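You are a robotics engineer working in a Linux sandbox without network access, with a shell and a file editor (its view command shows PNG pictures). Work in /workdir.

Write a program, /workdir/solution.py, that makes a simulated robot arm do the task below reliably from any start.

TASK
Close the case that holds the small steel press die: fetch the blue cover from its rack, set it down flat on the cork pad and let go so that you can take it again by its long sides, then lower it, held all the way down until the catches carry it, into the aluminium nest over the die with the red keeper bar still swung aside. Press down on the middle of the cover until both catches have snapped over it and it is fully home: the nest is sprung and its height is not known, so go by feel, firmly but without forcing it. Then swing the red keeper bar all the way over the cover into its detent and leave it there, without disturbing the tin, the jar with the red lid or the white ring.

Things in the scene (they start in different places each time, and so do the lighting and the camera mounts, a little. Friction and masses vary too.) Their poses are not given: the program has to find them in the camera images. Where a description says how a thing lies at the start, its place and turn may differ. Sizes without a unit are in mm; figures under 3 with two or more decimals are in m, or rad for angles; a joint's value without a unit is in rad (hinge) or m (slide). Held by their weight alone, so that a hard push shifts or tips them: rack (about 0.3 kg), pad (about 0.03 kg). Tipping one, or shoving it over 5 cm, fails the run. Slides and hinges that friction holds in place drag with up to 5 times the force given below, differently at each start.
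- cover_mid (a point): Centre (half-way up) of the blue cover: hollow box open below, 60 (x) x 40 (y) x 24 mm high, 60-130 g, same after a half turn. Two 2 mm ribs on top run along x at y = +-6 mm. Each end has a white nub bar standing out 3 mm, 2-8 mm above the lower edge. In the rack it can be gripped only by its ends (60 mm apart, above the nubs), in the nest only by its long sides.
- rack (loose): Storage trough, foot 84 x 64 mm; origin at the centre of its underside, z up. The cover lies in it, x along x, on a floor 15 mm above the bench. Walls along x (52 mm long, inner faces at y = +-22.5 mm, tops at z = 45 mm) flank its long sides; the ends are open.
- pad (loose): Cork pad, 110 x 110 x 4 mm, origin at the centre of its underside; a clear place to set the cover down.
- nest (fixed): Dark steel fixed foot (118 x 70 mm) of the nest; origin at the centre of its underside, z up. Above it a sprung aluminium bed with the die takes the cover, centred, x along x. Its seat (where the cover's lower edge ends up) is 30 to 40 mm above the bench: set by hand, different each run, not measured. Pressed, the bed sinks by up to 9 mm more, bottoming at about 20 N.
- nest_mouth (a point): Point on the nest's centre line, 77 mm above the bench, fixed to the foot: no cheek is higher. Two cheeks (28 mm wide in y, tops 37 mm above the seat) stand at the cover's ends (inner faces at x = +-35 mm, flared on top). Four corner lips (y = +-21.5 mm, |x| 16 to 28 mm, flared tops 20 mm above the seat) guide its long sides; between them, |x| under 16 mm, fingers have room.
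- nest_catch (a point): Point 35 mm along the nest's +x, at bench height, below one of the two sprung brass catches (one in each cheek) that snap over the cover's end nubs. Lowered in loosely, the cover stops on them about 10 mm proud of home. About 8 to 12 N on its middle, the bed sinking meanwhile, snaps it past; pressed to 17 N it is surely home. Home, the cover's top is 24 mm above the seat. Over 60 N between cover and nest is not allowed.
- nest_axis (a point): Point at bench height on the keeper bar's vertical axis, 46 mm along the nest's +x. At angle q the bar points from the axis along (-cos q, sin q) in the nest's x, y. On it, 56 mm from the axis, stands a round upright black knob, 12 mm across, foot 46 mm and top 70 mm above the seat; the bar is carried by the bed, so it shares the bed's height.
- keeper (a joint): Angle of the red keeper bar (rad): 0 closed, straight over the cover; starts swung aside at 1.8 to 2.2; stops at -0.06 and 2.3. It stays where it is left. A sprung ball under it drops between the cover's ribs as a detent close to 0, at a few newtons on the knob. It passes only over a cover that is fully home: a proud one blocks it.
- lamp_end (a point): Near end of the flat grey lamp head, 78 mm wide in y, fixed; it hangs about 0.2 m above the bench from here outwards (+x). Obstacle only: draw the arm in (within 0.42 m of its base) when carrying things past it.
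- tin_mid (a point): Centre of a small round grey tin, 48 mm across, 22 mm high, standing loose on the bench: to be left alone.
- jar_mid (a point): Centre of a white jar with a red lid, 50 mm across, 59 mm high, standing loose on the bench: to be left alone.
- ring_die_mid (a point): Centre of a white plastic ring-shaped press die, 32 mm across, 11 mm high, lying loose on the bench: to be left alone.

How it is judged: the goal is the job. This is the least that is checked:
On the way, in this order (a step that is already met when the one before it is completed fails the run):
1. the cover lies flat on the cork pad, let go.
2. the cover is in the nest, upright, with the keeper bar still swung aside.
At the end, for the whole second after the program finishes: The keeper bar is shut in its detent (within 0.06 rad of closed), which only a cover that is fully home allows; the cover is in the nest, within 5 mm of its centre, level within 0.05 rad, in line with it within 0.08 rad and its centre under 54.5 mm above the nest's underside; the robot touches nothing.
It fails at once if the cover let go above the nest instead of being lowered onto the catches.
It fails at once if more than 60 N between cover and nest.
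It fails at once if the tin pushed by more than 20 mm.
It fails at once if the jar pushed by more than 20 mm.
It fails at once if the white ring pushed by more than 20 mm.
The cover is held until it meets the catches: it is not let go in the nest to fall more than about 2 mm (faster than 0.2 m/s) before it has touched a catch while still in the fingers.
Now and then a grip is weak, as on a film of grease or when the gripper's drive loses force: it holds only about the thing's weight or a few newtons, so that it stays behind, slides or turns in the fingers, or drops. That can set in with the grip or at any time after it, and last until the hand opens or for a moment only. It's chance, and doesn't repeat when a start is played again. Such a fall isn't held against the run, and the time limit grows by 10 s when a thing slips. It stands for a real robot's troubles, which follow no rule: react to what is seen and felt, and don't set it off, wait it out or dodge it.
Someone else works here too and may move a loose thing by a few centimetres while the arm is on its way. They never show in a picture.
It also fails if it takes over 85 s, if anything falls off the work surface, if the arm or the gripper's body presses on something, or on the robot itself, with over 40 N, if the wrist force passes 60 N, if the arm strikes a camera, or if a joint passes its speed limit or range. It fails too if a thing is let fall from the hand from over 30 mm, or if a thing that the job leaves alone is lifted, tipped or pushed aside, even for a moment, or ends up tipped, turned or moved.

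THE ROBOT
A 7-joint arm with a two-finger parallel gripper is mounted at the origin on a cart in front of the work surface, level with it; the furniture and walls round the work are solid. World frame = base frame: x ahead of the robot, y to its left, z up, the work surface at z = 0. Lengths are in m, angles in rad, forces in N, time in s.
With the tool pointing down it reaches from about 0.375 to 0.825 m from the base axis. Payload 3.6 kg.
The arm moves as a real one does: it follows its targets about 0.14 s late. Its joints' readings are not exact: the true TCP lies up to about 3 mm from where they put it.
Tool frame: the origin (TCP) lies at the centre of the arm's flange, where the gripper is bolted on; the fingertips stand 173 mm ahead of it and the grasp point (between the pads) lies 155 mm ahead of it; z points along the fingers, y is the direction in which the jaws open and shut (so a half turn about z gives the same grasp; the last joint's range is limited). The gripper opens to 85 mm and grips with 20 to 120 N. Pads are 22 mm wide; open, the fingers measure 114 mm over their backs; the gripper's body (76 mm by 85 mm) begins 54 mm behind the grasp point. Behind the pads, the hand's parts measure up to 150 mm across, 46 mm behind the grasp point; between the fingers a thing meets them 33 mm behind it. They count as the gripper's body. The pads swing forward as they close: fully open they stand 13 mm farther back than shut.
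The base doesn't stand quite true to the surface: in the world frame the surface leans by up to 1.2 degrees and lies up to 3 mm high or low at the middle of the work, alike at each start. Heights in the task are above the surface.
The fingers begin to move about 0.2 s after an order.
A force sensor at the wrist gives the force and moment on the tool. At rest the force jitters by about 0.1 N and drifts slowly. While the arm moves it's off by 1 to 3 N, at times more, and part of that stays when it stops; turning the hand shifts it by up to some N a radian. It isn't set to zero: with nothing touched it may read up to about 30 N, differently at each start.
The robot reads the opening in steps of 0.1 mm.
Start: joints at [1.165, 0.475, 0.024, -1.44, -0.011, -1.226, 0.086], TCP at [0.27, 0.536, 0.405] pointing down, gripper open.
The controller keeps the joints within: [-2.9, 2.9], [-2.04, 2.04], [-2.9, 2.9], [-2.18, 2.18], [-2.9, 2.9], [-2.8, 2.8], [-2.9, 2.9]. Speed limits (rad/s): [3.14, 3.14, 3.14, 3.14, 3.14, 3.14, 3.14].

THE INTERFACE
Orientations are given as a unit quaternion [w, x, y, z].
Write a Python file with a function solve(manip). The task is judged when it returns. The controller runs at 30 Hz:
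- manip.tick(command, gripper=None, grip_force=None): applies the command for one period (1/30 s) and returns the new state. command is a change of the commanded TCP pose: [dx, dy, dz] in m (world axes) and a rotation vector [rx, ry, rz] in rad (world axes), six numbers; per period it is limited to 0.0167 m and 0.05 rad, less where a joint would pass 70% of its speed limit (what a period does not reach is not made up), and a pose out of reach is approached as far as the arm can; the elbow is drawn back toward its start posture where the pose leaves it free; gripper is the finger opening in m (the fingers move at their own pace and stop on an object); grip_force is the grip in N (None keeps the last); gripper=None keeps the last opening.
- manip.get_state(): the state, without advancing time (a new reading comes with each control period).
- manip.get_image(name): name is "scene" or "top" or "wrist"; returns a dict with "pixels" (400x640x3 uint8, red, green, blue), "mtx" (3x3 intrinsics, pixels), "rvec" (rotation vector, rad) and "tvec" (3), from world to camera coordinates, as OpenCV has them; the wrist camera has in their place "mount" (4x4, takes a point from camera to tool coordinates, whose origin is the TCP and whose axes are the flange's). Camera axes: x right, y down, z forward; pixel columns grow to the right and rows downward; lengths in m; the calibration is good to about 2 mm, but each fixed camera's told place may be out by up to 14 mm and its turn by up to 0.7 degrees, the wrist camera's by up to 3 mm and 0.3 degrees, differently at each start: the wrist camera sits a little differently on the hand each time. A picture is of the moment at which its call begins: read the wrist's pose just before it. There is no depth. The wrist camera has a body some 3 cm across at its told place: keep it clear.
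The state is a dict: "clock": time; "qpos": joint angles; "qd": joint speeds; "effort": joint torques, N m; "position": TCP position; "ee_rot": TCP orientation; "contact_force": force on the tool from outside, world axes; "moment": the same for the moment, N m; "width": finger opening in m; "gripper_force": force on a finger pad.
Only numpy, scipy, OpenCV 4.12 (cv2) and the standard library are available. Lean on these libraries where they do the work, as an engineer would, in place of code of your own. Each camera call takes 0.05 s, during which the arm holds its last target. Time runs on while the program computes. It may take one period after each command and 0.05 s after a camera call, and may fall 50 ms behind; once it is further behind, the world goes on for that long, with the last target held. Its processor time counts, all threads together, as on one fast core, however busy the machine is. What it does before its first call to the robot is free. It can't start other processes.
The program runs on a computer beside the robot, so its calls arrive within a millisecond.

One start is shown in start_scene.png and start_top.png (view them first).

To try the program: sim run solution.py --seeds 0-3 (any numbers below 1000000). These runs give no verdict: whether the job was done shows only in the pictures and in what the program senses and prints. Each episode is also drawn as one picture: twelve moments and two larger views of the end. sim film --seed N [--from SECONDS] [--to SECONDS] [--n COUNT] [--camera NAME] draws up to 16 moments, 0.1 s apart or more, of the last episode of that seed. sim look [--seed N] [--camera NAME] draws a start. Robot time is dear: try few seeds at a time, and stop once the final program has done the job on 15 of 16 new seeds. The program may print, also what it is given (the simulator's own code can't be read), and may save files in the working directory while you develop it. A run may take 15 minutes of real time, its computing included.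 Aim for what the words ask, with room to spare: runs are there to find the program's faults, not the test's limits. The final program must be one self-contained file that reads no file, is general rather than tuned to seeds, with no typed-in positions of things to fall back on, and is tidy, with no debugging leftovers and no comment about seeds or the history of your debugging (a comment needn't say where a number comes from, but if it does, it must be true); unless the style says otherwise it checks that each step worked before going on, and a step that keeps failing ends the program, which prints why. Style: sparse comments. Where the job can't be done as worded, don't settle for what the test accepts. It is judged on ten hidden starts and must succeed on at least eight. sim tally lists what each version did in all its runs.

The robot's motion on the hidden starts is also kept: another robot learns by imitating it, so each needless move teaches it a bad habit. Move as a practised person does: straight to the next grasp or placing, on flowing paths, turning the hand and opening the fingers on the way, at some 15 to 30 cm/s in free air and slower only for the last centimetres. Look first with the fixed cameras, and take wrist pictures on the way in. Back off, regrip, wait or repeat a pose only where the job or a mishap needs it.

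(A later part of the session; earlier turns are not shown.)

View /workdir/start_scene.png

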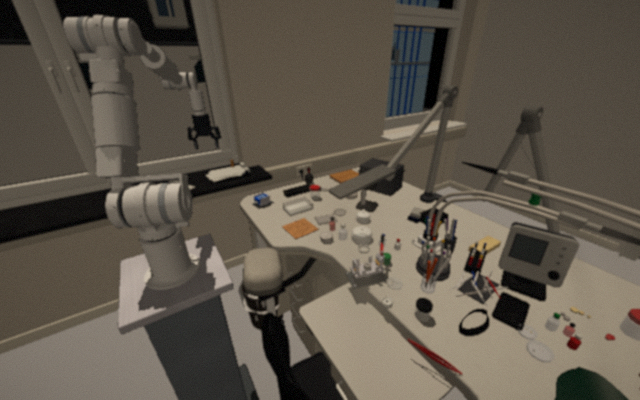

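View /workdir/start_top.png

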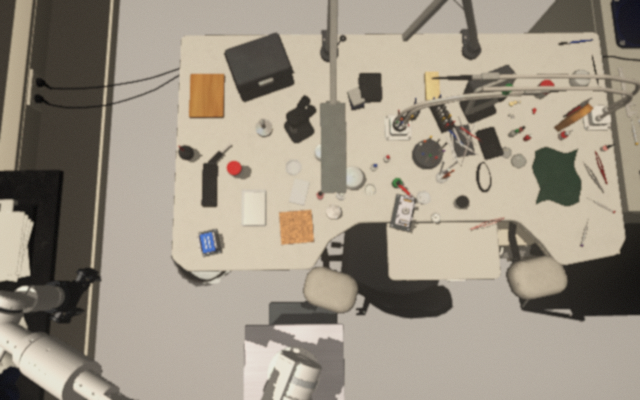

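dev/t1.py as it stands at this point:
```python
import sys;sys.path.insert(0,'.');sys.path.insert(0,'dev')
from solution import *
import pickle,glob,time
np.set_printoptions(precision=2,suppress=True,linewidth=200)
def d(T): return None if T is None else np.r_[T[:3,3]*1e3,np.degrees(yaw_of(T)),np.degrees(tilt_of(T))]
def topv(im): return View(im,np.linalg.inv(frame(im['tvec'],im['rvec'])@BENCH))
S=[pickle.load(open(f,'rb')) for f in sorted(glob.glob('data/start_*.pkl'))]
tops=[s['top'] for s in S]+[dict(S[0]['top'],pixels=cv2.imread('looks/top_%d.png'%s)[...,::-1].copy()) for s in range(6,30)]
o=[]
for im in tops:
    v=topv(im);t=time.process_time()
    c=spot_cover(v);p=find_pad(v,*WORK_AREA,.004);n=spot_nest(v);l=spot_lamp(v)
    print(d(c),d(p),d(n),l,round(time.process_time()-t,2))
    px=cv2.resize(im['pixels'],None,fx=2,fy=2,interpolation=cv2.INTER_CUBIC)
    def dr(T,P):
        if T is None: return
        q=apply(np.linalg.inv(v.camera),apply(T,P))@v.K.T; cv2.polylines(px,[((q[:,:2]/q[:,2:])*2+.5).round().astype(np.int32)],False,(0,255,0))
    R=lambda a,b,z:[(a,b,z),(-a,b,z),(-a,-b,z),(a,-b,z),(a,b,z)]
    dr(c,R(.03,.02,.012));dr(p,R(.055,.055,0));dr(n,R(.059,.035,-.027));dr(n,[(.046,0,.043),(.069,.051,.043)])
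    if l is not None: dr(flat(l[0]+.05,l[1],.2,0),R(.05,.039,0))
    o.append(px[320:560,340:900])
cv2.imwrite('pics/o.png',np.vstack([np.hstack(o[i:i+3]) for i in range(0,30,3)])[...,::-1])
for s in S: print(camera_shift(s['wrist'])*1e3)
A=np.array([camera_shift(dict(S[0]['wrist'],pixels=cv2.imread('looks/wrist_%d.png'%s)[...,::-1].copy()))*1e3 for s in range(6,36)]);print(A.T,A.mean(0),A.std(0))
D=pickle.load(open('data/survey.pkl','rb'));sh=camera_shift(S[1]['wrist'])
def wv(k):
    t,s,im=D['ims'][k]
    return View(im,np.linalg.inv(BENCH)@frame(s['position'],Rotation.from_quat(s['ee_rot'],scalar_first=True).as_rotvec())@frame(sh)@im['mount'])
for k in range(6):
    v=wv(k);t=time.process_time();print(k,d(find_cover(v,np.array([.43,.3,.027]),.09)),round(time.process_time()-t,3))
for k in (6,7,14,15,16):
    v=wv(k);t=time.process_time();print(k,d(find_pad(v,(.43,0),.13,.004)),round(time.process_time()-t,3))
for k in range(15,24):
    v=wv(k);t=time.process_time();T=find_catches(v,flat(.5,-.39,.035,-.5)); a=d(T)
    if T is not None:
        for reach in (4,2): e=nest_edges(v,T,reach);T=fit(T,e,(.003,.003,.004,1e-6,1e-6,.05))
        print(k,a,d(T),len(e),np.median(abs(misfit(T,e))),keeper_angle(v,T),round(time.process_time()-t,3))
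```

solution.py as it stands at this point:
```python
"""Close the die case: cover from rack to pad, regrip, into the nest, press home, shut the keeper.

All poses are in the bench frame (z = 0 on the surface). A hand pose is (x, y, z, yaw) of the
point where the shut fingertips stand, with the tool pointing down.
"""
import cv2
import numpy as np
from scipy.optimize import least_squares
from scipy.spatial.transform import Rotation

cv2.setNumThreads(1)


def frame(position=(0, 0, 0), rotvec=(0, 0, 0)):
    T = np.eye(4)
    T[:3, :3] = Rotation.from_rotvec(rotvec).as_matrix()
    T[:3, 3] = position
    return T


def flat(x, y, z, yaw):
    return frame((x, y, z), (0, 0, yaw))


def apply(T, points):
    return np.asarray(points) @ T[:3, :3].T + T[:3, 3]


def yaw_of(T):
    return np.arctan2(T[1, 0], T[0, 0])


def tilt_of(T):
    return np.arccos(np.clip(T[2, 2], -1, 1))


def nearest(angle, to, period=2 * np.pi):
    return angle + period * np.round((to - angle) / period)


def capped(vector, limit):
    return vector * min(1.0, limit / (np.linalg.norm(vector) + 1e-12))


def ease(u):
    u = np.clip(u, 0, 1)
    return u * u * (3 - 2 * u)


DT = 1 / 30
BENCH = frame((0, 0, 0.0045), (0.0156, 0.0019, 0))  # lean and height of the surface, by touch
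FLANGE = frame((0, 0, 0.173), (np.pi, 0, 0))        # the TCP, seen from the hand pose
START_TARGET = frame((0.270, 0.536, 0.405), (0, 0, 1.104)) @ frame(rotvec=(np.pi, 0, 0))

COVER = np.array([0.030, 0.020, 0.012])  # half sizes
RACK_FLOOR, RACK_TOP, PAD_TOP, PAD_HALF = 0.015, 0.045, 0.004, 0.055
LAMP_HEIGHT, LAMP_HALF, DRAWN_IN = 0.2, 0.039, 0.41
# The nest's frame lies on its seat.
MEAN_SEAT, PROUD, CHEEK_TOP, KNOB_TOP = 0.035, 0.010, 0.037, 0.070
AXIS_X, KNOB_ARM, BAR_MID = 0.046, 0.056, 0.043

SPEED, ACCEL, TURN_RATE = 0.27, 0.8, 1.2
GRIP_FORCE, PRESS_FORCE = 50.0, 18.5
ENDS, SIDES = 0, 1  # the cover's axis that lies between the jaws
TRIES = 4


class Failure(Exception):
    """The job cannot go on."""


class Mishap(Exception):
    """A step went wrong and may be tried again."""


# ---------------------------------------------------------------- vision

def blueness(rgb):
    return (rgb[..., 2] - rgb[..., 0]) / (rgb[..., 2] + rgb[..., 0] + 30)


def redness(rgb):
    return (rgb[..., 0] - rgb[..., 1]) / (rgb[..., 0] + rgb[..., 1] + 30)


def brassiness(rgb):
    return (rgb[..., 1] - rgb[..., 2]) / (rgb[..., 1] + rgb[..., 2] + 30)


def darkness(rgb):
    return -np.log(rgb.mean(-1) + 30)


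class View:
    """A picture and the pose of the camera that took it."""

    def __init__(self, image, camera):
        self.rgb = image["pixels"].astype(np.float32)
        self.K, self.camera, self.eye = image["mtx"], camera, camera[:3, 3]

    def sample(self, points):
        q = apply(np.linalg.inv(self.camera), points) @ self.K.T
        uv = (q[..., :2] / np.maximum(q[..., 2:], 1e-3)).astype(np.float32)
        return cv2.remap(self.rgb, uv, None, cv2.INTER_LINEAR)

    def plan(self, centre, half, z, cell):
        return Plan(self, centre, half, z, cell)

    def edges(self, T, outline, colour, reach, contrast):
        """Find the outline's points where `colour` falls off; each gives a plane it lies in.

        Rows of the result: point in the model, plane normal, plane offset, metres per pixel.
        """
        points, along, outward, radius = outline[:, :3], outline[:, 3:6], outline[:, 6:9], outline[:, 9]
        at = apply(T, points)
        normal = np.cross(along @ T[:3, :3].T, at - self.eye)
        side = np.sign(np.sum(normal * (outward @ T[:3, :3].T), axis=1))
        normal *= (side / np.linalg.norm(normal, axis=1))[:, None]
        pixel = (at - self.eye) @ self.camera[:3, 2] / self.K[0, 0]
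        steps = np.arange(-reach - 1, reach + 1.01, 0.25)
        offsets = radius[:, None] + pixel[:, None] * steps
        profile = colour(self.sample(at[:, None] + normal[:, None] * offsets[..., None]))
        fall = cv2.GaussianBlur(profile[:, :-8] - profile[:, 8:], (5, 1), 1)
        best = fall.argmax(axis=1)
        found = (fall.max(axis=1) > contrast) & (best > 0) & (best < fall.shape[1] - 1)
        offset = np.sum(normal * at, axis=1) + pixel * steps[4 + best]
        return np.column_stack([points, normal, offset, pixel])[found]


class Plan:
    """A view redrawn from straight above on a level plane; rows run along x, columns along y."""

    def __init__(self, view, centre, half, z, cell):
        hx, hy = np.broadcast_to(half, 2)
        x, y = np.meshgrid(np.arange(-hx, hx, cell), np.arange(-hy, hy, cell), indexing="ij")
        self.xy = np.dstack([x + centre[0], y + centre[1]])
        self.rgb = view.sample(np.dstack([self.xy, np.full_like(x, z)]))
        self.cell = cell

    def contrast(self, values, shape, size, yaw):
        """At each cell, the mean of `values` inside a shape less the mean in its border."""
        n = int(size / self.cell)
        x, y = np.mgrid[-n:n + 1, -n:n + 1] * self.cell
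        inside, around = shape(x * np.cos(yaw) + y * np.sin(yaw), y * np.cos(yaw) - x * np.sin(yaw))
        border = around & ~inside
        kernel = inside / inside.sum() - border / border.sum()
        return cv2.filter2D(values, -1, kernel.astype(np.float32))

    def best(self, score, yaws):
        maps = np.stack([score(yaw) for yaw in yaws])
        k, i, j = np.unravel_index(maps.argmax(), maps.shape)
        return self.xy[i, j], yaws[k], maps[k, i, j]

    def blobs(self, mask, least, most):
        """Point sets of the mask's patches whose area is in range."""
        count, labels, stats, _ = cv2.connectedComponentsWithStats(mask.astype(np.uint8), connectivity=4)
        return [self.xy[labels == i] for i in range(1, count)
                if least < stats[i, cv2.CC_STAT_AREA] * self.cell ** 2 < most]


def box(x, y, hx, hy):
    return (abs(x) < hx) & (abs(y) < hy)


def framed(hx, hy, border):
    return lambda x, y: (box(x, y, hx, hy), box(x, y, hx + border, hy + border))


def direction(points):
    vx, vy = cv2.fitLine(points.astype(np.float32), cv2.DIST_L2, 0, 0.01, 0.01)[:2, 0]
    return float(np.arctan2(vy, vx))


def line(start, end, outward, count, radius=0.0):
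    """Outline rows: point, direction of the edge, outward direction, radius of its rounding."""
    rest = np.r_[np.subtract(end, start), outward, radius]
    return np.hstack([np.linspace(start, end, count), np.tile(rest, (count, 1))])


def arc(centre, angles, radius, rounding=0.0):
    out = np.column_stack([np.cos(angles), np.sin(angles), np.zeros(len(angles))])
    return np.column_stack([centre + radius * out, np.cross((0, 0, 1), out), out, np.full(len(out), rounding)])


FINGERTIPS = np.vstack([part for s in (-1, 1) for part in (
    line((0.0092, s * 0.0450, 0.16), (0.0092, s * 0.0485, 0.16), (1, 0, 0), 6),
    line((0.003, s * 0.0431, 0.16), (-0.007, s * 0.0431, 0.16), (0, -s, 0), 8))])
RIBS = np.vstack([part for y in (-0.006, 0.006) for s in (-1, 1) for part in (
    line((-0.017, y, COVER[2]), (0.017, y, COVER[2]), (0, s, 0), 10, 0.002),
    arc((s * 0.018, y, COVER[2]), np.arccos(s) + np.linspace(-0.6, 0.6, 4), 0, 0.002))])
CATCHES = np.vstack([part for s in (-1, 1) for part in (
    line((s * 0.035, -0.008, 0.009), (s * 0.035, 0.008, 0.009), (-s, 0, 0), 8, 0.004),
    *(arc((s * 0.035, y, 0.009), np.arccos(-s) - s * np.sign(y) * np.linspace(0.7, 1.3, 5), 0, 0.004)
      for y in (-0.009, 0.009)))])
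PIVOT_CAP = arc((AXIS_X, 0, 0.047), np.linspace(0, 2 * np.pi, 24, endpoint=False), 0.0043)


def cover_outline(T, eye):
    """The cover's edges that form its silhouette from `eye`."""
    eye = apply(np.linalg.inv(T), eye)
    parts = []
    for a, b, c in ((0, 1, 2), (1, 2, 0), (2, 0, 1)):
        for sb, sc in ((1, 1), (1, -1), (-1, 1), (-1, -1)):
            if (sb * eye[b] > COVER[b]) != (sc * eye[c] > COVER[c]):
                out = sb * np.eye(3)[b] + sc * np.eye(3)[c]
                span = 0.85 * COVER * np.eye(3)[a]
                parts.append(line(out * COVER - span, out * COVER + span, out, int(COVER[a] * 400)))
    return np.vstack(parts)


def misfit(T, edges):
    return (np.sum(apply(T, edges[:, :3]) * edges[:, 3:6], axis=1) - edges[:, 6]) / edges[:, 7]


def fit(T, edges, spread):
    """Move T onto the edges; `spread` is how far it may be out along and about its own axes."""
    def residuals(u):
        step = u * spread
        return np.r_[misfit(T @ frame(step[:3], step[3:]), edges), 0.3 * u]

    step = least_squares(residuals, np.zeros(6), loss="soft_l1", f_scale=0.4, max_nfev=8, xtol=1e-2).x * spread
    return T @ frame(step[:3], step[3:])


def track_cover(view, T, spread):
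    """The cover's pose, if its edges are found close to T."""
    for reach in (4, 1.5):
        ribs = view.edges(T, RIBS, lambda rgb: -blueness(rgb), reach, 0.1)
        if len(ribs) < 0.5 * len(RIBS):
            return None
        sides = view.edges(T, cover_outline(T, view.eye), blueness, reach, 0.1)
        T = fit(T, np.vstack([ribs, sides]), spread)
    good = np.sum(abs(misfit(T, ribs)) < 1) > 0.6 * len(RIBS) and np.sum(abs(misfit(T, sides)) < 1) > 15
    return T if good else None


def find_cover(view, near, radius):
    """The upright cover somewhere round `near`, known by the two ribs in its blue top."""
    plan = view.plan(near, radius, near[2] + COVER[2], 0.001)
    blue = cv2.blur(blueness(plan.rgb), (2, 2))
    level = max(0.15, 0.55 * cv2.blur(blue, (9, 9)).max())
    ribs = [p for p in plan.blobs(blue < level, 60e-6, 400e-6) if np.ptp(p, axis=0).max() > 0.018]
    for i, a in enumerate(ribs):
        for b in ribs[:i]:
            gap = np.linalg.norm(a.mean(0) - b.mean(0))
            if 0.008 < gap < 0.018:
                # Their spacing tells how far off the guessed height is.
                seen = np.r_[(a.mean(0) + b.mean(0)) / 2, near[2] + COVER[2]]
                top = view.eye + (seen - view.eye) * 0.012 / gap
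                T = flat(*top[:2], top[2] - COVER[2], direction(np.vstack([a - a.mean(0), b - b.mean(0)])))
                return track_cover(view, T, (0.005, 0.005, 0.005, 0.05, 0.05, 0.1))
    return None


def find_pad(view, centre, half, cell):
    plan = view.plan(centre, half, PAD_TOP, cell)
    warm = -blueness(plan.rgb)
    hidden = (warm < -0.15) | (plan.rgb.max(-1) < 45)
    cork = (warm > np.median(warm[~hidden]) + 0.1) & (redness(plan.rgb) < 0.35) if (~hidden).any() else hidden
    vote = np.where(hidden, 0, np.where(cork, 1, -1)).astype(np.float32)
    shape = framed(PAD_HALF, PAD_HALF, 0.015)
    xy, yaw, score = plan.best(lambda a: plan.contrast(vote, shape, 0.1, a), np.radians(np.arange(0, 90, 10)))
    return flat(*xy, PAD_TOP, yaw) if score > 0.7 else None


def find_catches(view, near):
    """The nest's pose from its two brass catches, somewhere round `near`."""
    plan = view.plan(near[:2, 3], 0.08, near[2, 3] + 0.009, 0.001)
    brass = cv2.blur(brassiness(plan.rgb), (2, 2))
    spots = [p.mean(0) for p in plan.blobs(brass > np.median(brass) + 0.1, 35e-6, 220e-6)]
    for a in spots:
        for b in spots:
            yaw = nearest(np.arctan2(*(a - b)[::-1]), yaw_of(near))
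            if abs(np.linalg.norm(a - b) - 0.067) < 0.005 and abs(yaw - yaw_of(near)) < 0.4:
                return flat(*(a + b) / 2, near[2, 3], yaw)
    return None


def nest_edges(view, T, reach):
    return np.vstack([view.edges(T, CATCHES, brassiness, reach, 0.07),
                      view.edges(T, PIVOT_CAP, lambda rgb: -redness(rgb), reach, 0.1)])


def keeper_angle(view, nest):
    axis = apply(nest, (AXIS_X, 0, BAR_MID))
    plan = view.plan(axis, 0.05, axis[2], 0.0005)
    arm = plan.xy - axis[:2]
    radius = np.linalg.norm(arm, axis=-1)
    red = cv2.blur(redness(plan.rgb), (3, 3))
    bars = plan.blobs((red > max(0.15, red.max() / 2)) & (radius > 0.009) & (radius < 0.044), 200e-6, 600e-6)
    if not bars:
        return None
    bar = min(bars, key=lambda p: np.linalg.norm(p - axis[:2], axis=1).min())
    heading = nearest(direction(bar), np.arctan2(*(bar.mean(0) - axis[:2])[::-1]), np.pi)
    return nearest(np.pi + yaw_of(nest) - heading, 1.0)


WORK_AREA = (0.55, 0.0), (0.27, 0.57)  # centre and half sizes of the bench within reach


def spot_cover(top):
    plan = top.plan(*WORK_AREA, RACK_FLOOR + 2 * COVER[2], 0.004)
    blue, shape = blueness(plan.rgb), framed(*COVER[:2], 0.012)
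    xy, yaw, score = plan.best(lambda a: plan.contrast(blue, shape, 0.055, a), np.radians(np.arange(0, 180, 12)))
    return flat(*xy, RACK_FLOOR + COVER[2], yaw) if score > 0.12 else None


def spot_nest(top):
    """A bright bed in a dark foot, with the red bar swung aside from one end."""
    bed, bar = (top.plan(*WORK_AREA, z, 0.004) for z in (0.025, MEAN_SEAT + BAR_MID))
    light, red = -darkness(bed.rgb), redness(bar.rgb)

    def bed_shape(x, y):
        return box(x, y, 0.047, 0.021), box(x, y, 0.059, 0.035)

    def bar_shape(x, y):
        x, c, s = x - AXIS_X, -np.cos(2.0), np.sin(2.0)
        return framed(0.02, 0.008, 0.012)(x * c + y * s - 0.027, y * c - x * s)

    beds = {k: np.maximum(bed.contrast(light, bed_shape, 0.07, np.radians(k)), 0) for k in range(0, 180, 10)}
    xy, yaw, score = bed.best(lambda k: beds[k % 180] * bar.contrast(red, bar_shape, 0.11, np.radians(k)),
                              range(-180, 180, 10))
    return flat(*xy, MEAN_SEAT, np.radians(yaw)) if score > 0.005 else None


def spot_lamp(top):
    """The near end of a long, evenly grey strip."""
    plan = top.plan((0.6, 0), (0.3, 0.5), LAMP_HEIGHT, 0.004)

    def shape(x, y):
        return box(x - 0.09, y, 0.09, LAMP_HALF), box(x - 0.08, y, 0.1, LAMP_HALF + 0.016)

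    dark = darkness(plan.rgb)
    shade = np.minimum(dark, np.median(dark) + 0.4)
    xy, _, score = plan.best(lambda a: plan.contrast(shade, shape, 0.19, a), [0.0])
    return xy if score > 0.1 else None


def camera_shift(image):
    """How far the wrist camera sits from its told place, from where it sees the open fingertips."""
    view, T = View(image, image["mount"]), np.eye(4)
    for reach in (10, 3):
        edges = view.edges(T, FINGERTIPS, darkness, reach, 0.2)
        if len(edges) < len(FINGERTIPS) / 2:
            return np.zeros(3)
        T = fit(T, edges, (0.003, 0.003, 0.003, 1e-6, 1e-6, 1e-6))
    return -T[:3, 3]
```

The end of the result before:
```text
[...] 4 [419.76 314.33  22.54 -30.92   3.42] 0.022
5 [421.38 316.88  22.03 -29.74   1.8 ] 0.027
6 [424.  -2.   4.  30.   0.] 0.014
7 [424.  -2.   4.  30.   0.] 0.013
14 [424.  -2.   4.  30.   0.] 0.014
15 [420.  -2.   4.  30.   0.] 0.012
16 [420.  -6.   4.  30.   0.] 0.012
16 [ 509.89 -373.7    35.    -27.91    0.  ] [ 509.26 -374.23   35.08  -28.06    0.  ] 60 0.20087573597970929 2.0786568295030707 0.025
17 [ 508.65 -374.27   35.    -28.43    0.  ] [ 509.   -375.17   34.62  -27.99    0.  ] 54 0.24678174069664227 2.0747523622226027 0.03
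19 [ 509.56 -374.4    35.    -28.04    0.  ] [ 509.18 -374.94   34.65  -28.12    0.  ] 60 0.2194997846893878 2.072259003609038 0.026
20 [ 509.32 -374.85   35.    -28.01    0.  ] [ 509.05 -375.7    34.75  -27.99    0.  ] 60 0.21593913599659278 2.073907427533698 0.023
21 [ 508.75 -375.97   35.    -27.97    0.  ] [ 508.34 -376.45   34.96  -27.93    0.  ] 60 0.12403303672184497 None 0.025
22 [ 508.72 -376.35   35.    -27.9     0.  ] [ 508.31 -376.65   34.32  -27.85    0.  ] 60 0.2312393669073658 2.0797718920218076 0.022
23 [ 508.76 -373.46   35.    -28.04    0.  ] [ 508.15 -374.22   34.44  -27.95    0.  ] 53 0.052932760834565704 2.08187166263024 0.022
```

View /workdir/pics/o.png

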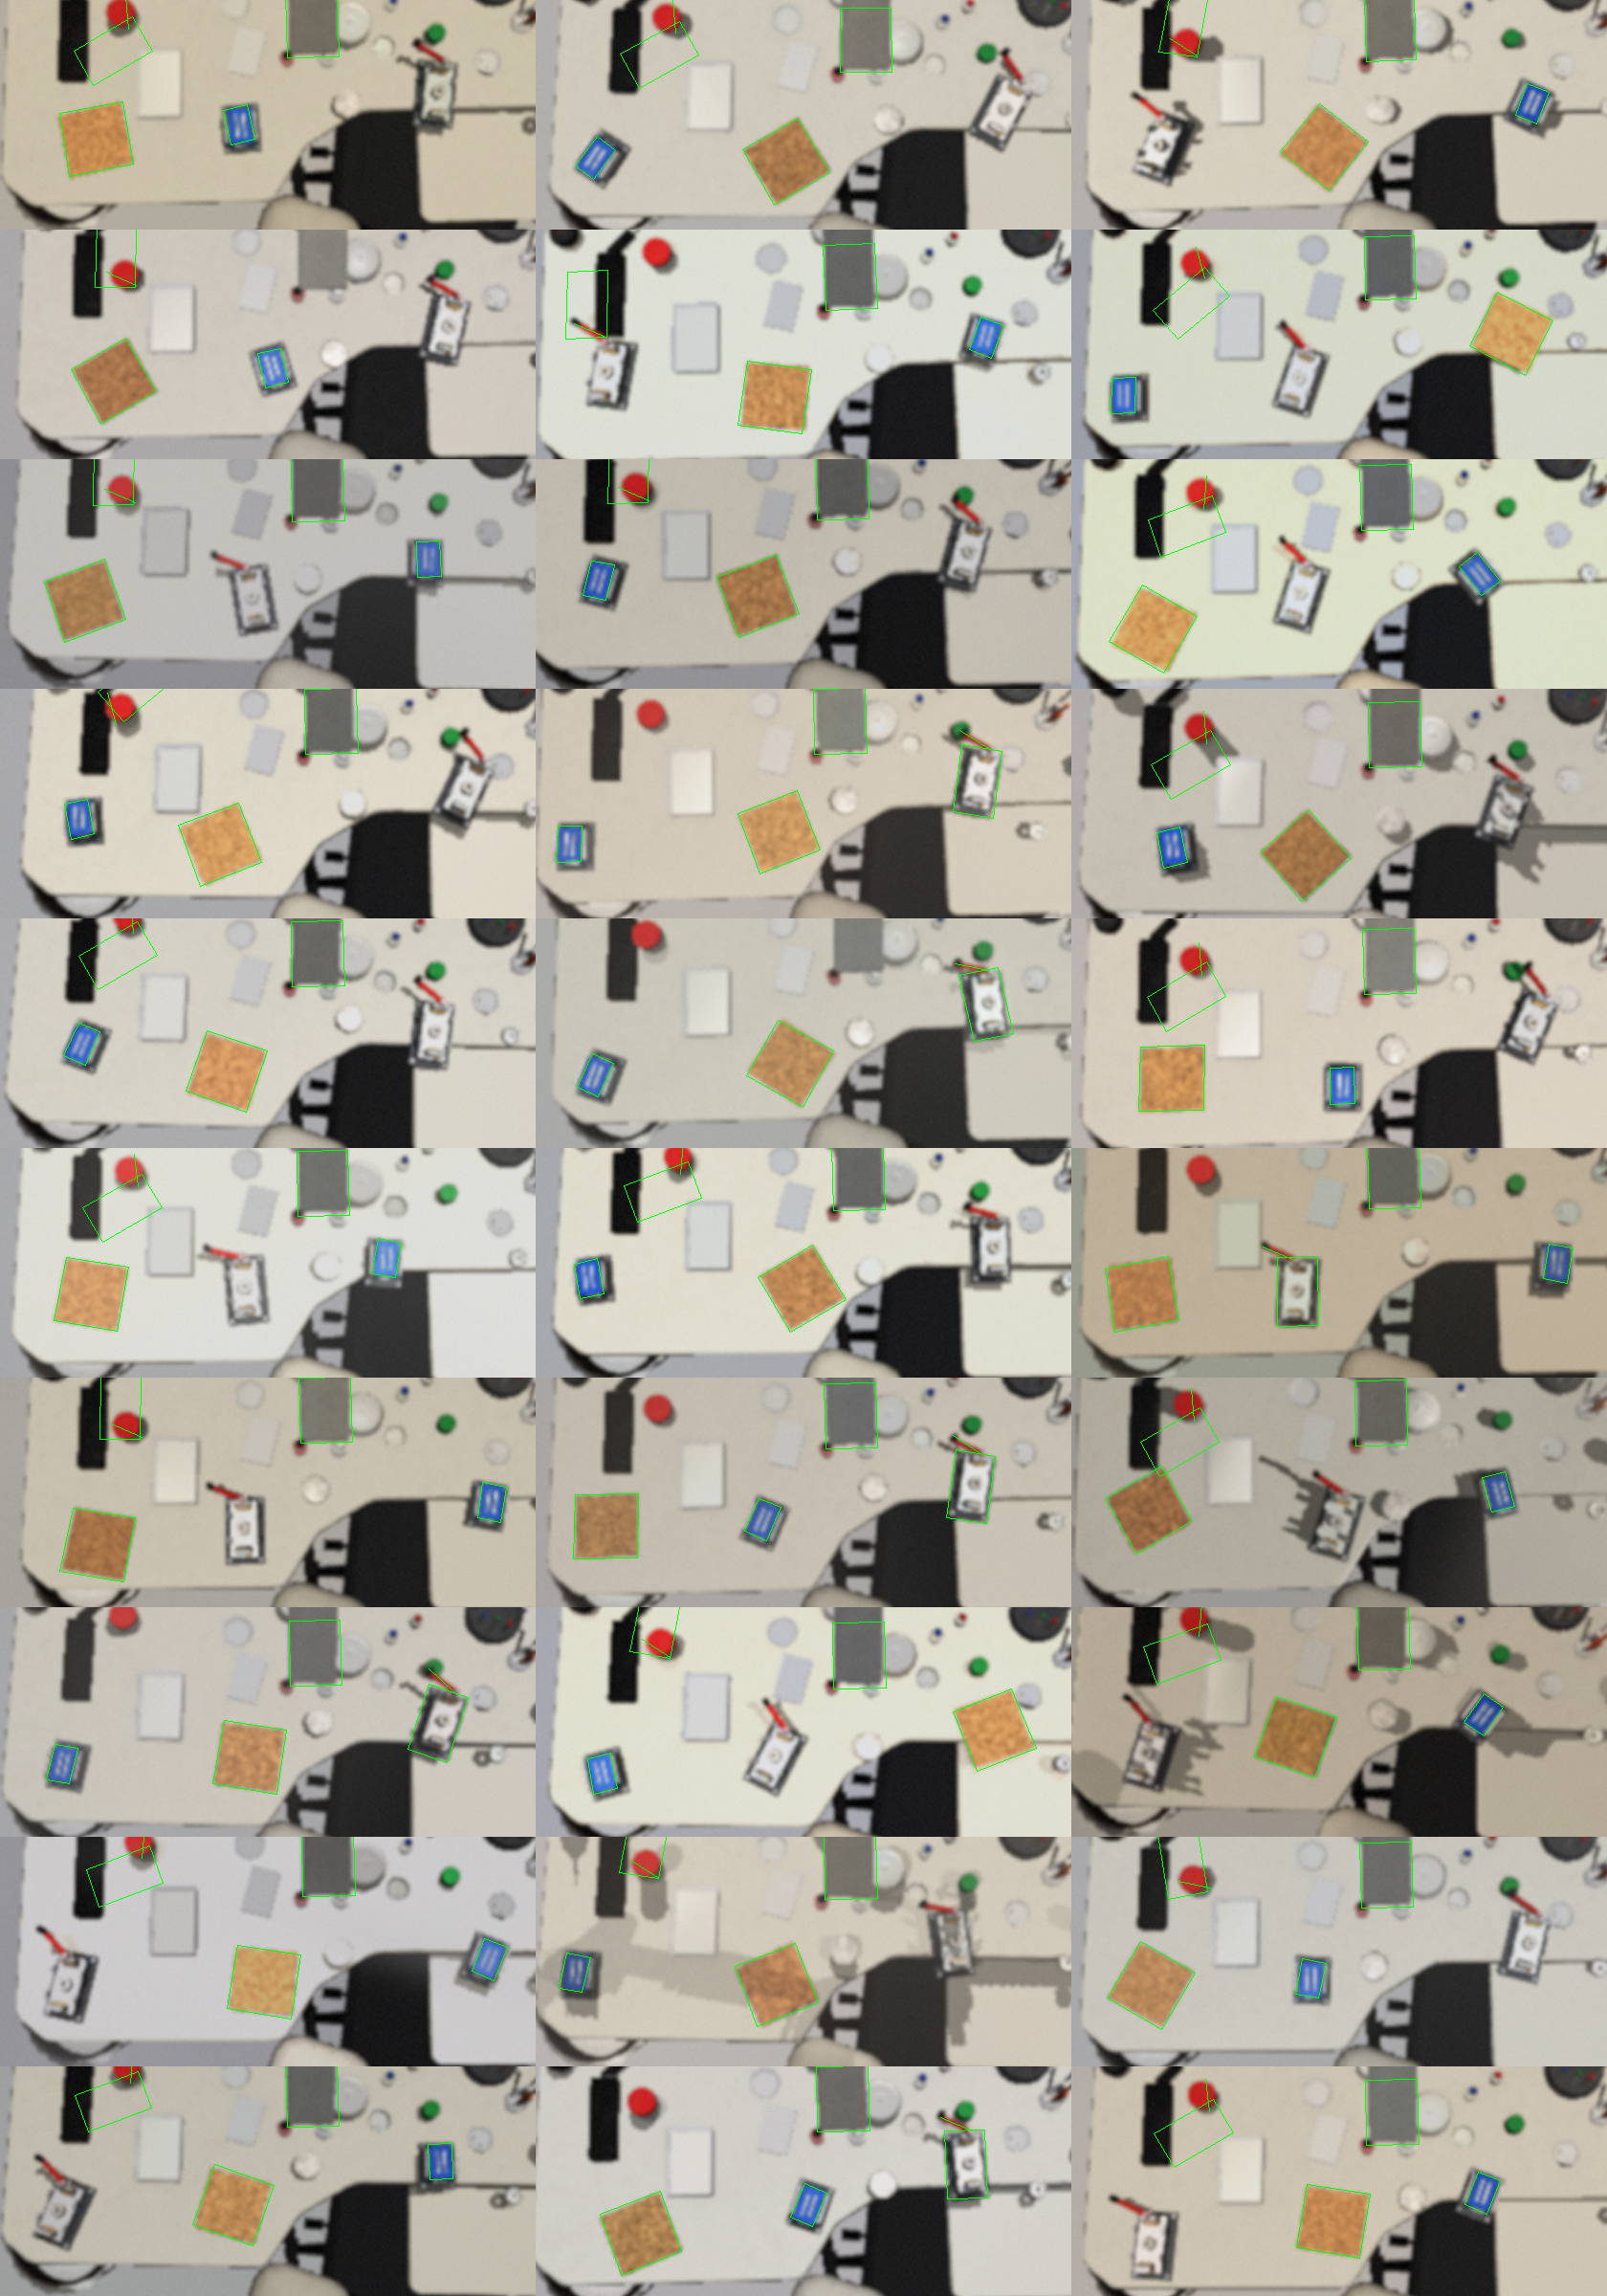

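```bash
cd /workdir; python3 - <<'E'
s=open('solution.py').read()
a=s.index('def spot_nest(top)');b=s.index('def camera_shift')
s=s[:a]+'''def spot_nest(top):
    """A bright bed in a thin dark rim, with the thin red bar swung aside from one end."""
    foot, bar = (top.plan(*WORK_AREA, z, 0.004) for z in (0.015, MEAN_SEAT + BAR_MID))
    thin = cv2.getStructuringElement(cv2.MORPH_ELLIPSE, (7, 7))
    rim = np.minimum(cv2.morphologyEx(darkness(foot.rgb), cv2.MORPH_TOPHAT, thin), 0.5)
    red = cv2.morphologyEx(np.maximum(redness(bar.rgb), 0), cv2.MORPH_TOPHAT, thin)

    def rim_shape(x, y):
        return box(x, y, 0.059, 0.035) & ~box(x, y, 0.047, 0.023), box(x, y, 0.075, 0.051)

    def bar_shape(x, y):
        x, c, s = x - AXIS_X, -np.cos(2.0), np.sin(2.0)
        return framed(0.02, 0.01, 0.014)(x * c + y * s - 0.027, y * c - x * s)

    rims = {k: np.maximum(foot.contrast(rim, rim_shape, 0.09, np.radians(k)), 0) for k in range(0, 180, 12)}
    xy, yaw, score = foot.best(lambda k: rims[k % 180] * bar.contrast(red, bar_shape, 0.11, np.radians(k)),
                               range(-180, 180, 12))
    return flat(*xy, MEAN_SEAT, np.radians(yaw)) if score > 0.005 else None


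def spot_lamp(top):
    """The near end of a long, evenly grey strip that is darker than the bench on three sides."""
    plan = top.plan((0.6, 0), (0.3, 0.5), LAMP_HEIGHT, 0.004)
    dark = darkness(plan.rgb)
    step = cv2.dilate(dark, np.ones((3, 3))) - cv2.erode(dark, np.ones((3, 3)))

    def shape(x, y):
        return box(x - 0.09, y, 0.09, LAMP_HALF), box(x - 0.084, y, 0.096, LAMP_HALF + 0.012)

    even = cv2.filter2D(step, -1, np.pad(np.ones((39, 14)), ((48, 0), (0, 0))) / (39 * 14))
    xy, _, score = plan.best(lambda a: plan.contrast(dark, shape, 0.19, a) - 3 * even, [0.0])
    return xy if score > 0 else None


'''+s[b:]
s=s.replace('''    def sample(self, points):''','''    def sample(self, points, colour=None):''')
s=s.replace('''        return cv2.remap(self.rgb, uv, None, cv2.INTER_LINEAR)''','''        if colour not in self.layers:
            self.layers[colour] = colour(self.layers[None])
        return cv2.remap(self.layers[colour], uv, None, cv2.INTER_LINEAR)''')
s=s.replace('''self.rgb = image["pixels"].astype(np.float32)''','''self.layers = {None: image["pixels"].astype(np.float32)}''')
s=s.replace('''profile = colour(self.sample(at[:, None] + normal[:, None] * offsets[..., None]))''','''profile = self.sample(at[:, None] + normal[:, None] * offsets[..., None], colour)''')
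s=s.replace('''        fall = cv2.GaussianBlur(profile[:, :-8] - profile[:, 8:], (5, 1), 1)''','''        fall = cv2.GaussianBlur(profile[:, :-8] - profile[:, 8:], (5, 1), 1) * np.sign(contrast)''')
s=s.replace("(fall.max(axis=1) > contrast)","(fall.max(axis=1) > abs(contrast))")
s=s.replace("lambda rgb: -blueness(rgb), reach, 0.1","blueness, reach, -0.1").replace("lambda rgb: -redness(rgb), reach, 0.1","redness, reach, -0.1")
s=s.replace('''where `colour` falls off; each gives a plane it lies in.

        Rows''','''where `colour` falls outwards by `contrast` (rises, if negative).

        Each gives a plane that the point must lie in.
        Rows''')
open('solution.py','w').write(s)
E
cat > dev/t1b.py <<'E'
import solution as so
_b=so.Plan.best
def best(self,*a):
    r=_b(self,*a); print('%.3f'%r[2],end=' '); return r
so.Plan.best=best
E
sed -i 's/^import pickle,glob,time/import pickle,glob,time,t1b/' dev/t1.py
OMP_NUM_THREADS=1 python3 dev/t1.py
```

View /workdir/pics/o.png

```text
0.328 1.852 0.026 0.487 [444.  10.  27.  12.   0.] [428. 258.   4.  10.   0.] [ 492. -326.   35.  -12.    0.] [ 0.8  -0.23] 0.36
0.324 1.863 0.040 0.262 [432. 318.  27. 144.   0.] [428.  -2.   4.  30.   0.] [ 516. -378.   35.  -24.    0.] [ 0.55 -0.13] 0.34
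0.334 1.851 0.033 0.304 [ 500. -374.   27.  156.    0.] [440. -10.   4.  50.   0.] [444. 274.  35. -24.   0.] [ 0.55 -0.13] 0.37
0.254 1.898 0.039 0.177 [440. -58.  27.  12.   0.] [424. 222.   4.  30.   0.] [ 508. -362.   35.  -12.    0.] [ 0.54 -0.14] 0.36
0.356 1.821 0.048 0.458 [ 500. -358.   27.  156.    0.] [416.   2.   4.  80.   0.] [468. 278.  35. -12.   0.] [ 0.8  -0.24] 0.35
0.333 1.773 0.053 0.376 [412. 322.  27.   0.   0.] [ 508. -350.    4.   60.    0.] [436.  22.  35. -24.   0.] [ 0.54 -0.13] 0.35
0.277 1.889 0.032 0.342 [ 480. -310.   27.    0.    0.] [424. 278.   4.  20.   0.] [424. -10.  35.  12.   0.] [ 0.52 -0.12] 0.36
0.349 1.888 0.040 0.511 [456. 306.  27. 168.   0.] [428.  42.   4.  20.   0.] [ 492. -318.   35.  -12.    0.] [ 0.8  -0.22] 0.39
0.326 1.831 0.047 0.366 [ 456. -274.   27.   36.    0.] [376. 282.   4.  60.   0.] [428.  30.  35. -24.   0.] [ 0.51 -0.12] 0.36
0.340 1.842 0.034 0.328 [440. 278.  27.  12.   0.] [396.  46.   4.  20.   0.] [ 480. -378.   35.  -24.    0.] [ 0.51 -0.14] 0.35
0.285 1.892 0.032 0.208 [400. 354.  27.   0.   0.] [416.   6.   4.  20.   0.] [ 492. -338.   35.  -12.    0.] [ 0.52 -0.1 ] 0.35
0.373 1.857 0.026 0.288 [392. 242.  27.  12.   0.] [376.  22.   4.  40.   0.] [ 440. -318.   35.  -24.    0.] [ 0.5  -0.13] 0.36
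0.331 1.863 0.034 0.306 [448. 274.  27. 156.   0.] [400.  34.   4.  70.   0.] [ 456. -318.   35.  -12.    0.] [ 0.51 -0.12] 0.35
0.272 1.809 0.030 0.458 [396. 310.  27. 156.   0.] [412. -14.   4.  60.   0.] [ 508. -354.   35.   12.    0.] [ 0.8  -0.25] 0.36
0.319 1.865 0.038 0.221 [372. -42.  27.   0.   0.] [392. 250.   4.   0.   0.] [ 472. -362.   35.  -24.    0.] [ 0.5  -0.12] 0.35
0.252 1.945 0.037 0.339 [ 464. -238.   27.  168.    0.] [416. 266.   4.  80.   0.] [416.   2.  35.   0.   0.] [ 0.52 -0.13] 0.35
0.375 1.851 0.037 0.360 [440. 322.  27.  12.   0.] [420. -34.   4.  30.   0.] [ 480. -362.   35.    0.    0.] [ 0.52 -0.13] 0.36
0.284 1.847 0.040 0.509 [ 452. -406.   27.  168.    0.] [416. 302.   4.  10.   0.] [416.  34.  35.   0.   0.] [ 0.8  -0.24] 0.35
0.344 1.839 0.059 0.228 [ 436. -414.   27.  168.    0.] [380. 254.   4.  80.   0.] [400.   2.  35.   0.   0.] [ 0.52 -0.13] 0.35
0.275 1.896 0.028 0.272 [416.  30.  27. 156.   0.] [412. 302.   4.   0.   0.] [ 464. -326.   35.  -12.    0.] [ 0.51 -0.12] 0.36
0.266 1.857 0.036 0.239 [ 456. -306.   27.   12.    0.] [440. 290.   4.  30.   0.] [412. -34.  35. -12.   0.] [ 0.51 -0.11] 0.37
0.269 1.856 0.027 0.260 [396. 306.  27. 168.   0.] [404.  -6.   4.  80.   0.] [ 452. -330.   35.  -24.    0.] [ 0.5  -0.11] 0.34
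0.331 1.833 0.048 0.373 [380. 298.  27.  12.   0.] [ 444. -366.    4.   20.    0.] [404.  10.  35. -24.   0.] [ 0.5  -0.13] 0.34
0.352 1.877 0.032 0.273 [ 468. -282.   27.  144.    0.] [440.  38.   4.  70.   0.] [412. 286.  35. -24.   0.] [ 0.52 -0.11] 0.33
0.256 1.838 0.037 0.385 [ 440. -410.   27.  156.    0.] [412. -30.   4.  80.   0.] [416. 302.  35. -12.   0.] [ 0.52 -0.13] 0.34
0.240 1.810 0.022 0.254 [432. 346.  27. 168.   0.] [408.  10.   4.  20.   0.] [ 472. -294.   35.   12.    0.] [ 0.61 -0.12] 0.39
0.262 1.881 0.033 0.308 [416.  10.  27. 168.   0.] [412. 286.   4.  60.   0.] [ 468. -358.   35.  -12.    0.] [ 0.51 -0.12] 0.38
0.360 1.820 0.043 0.289 [ 488. -330.   27.    0.    0.] [424.  22.   4.  70.   0.] [416. 314.  35. -24.   0.] [ 0.52 -0.11] 0.37
0.328 1.876 0.034 0.319 [420. -46.  27. 156.   0.] [380. 242.   4.  20.   0.] [ 488. -318.   35.    0.    0.] [ 0.52 -0.1 ] 0.35
0.333 1.889 0.038 0.260 [ 436. -278.   27.  156.    0.] [396. -26.   4.  80.   0.] [364. 278.  35.   0.   0.] [ 0.5  -0.12] 0.34
[ 1.26  0.99 -0.25]
[ 1.76 -2.03  0.11]
[ 2.25 -1.46 -0.7 ]
[-0.18 -1.11  0.74]
[-0.59 -1.13 -3.15]
[-2.12 -1.84 -1.75]
[[-0.07 -0.01  0.79  0.12  1.72  2.61 -0.94  0.09  1.46 -0.38  1.63 -1.93  1.84  0.68 -0.08 -1.07  0.9   0.83 -2.43  1.5   2.49 -0.18 -1.28  1.74  1.74 -1.74 -0.13 -2.57  1.89  1.95]
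 [-1.94 -0.19  0.02 -2.31  0.9  -1.93 -0.83 -2.65 -1.77  1.66 -0.62 -0.57 -1.54  0.51 -1.22 -1.12 -1.42 -1.33  1.28  0.84 -0.41 -2.92  0.26 -1.33 -1.18 -3.2  -0.68 -1.14  0.12 -1.62]
 [ 1.69  0.4   0.38  0.18 -2.04 -1.3   1.3   0.73 -0.31  1.19  1.03  1.55  1.53 -0.41  0.5   0.52 -1.44  2.02 -1.49 -0.37  0.28 -1.49 -1.52  0.84 -2.02  0.05  0.88 -1.02  0.02 -2.6 ]] [ 0.37 -0.88 -0.03] [1.43 1.2  1.23]
0 None 0.005
1 [421.26 315.11  24.57 -30.25   1.41] 0.028
2 [421.4  314.87  25.39 -30.57   1.09] 0.023
3 [421.69 315.23  26.07 -30.4    1.95] 0.023
4 [420.05 314.53  23.03 -30.96   2.67] 0.032
5 [421.83 315.3   24.51 -30.33   0.58] 0.026
0.923 6 [424.  -2.   4.  30.   0.] 0.013
1.841 7 [424.  -2.   4.  30.   0.] 0.012
1.779 14 [424.  -2.   4.  30.   0.] 0.012
1.852 15 [420.  -2.   4.  30.   0.] 0.016
1.810 16 [420.  -2.   4.  30.   0.] 0.011
16 [ 509.93 -373.69   35.    -27.86    0.  ] [ 509.33 -374.21   34.93  -28.08    0.  ] 60 0.20066212649818907 2.077272162232199 0.033
17 [ 508.72 -374.13   35.    -28.17    0.  ] [ 509.04 -375.16   34.59  -28.01    0.  ] 54 0.25374501908724967 2.0748628505720674 0.025
19 [ 509.6  -374.37   35.    -27.96    0.  ] [ 509.21 -374.94   34.67  -28.15    0.  ] 60 0.22047155169270377 2.0721027944092962 0.022
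20 [ 509.32 -374.89   35.    -28.08    0.  ] [ 509.11 -375.65   34.64  -27.98    0.  ] 60 0.22940149483185535 2.0736482331475865 0.028
21 [ 508.8  -375.9    35.    -27.83    0.  ] [ 508.39 -376.46   34.83  -27.93    0.  ] 60 0.18628135402137638 None 0.023
22 [ 508.71 -376.4    35.    -27.99    0.  ] [ 508.34 -376.68   34.26  -27.85    0.  ] 60 0.23149599513434915 2.079143382250421 0.026
23 [ 508.74 -373.43   35.    -28.07    0.  ] [ 508.12 -374.23   34.41  -27.96    0.  ] 53 0.08270524380986632 2.0826662727510166 0.026
```

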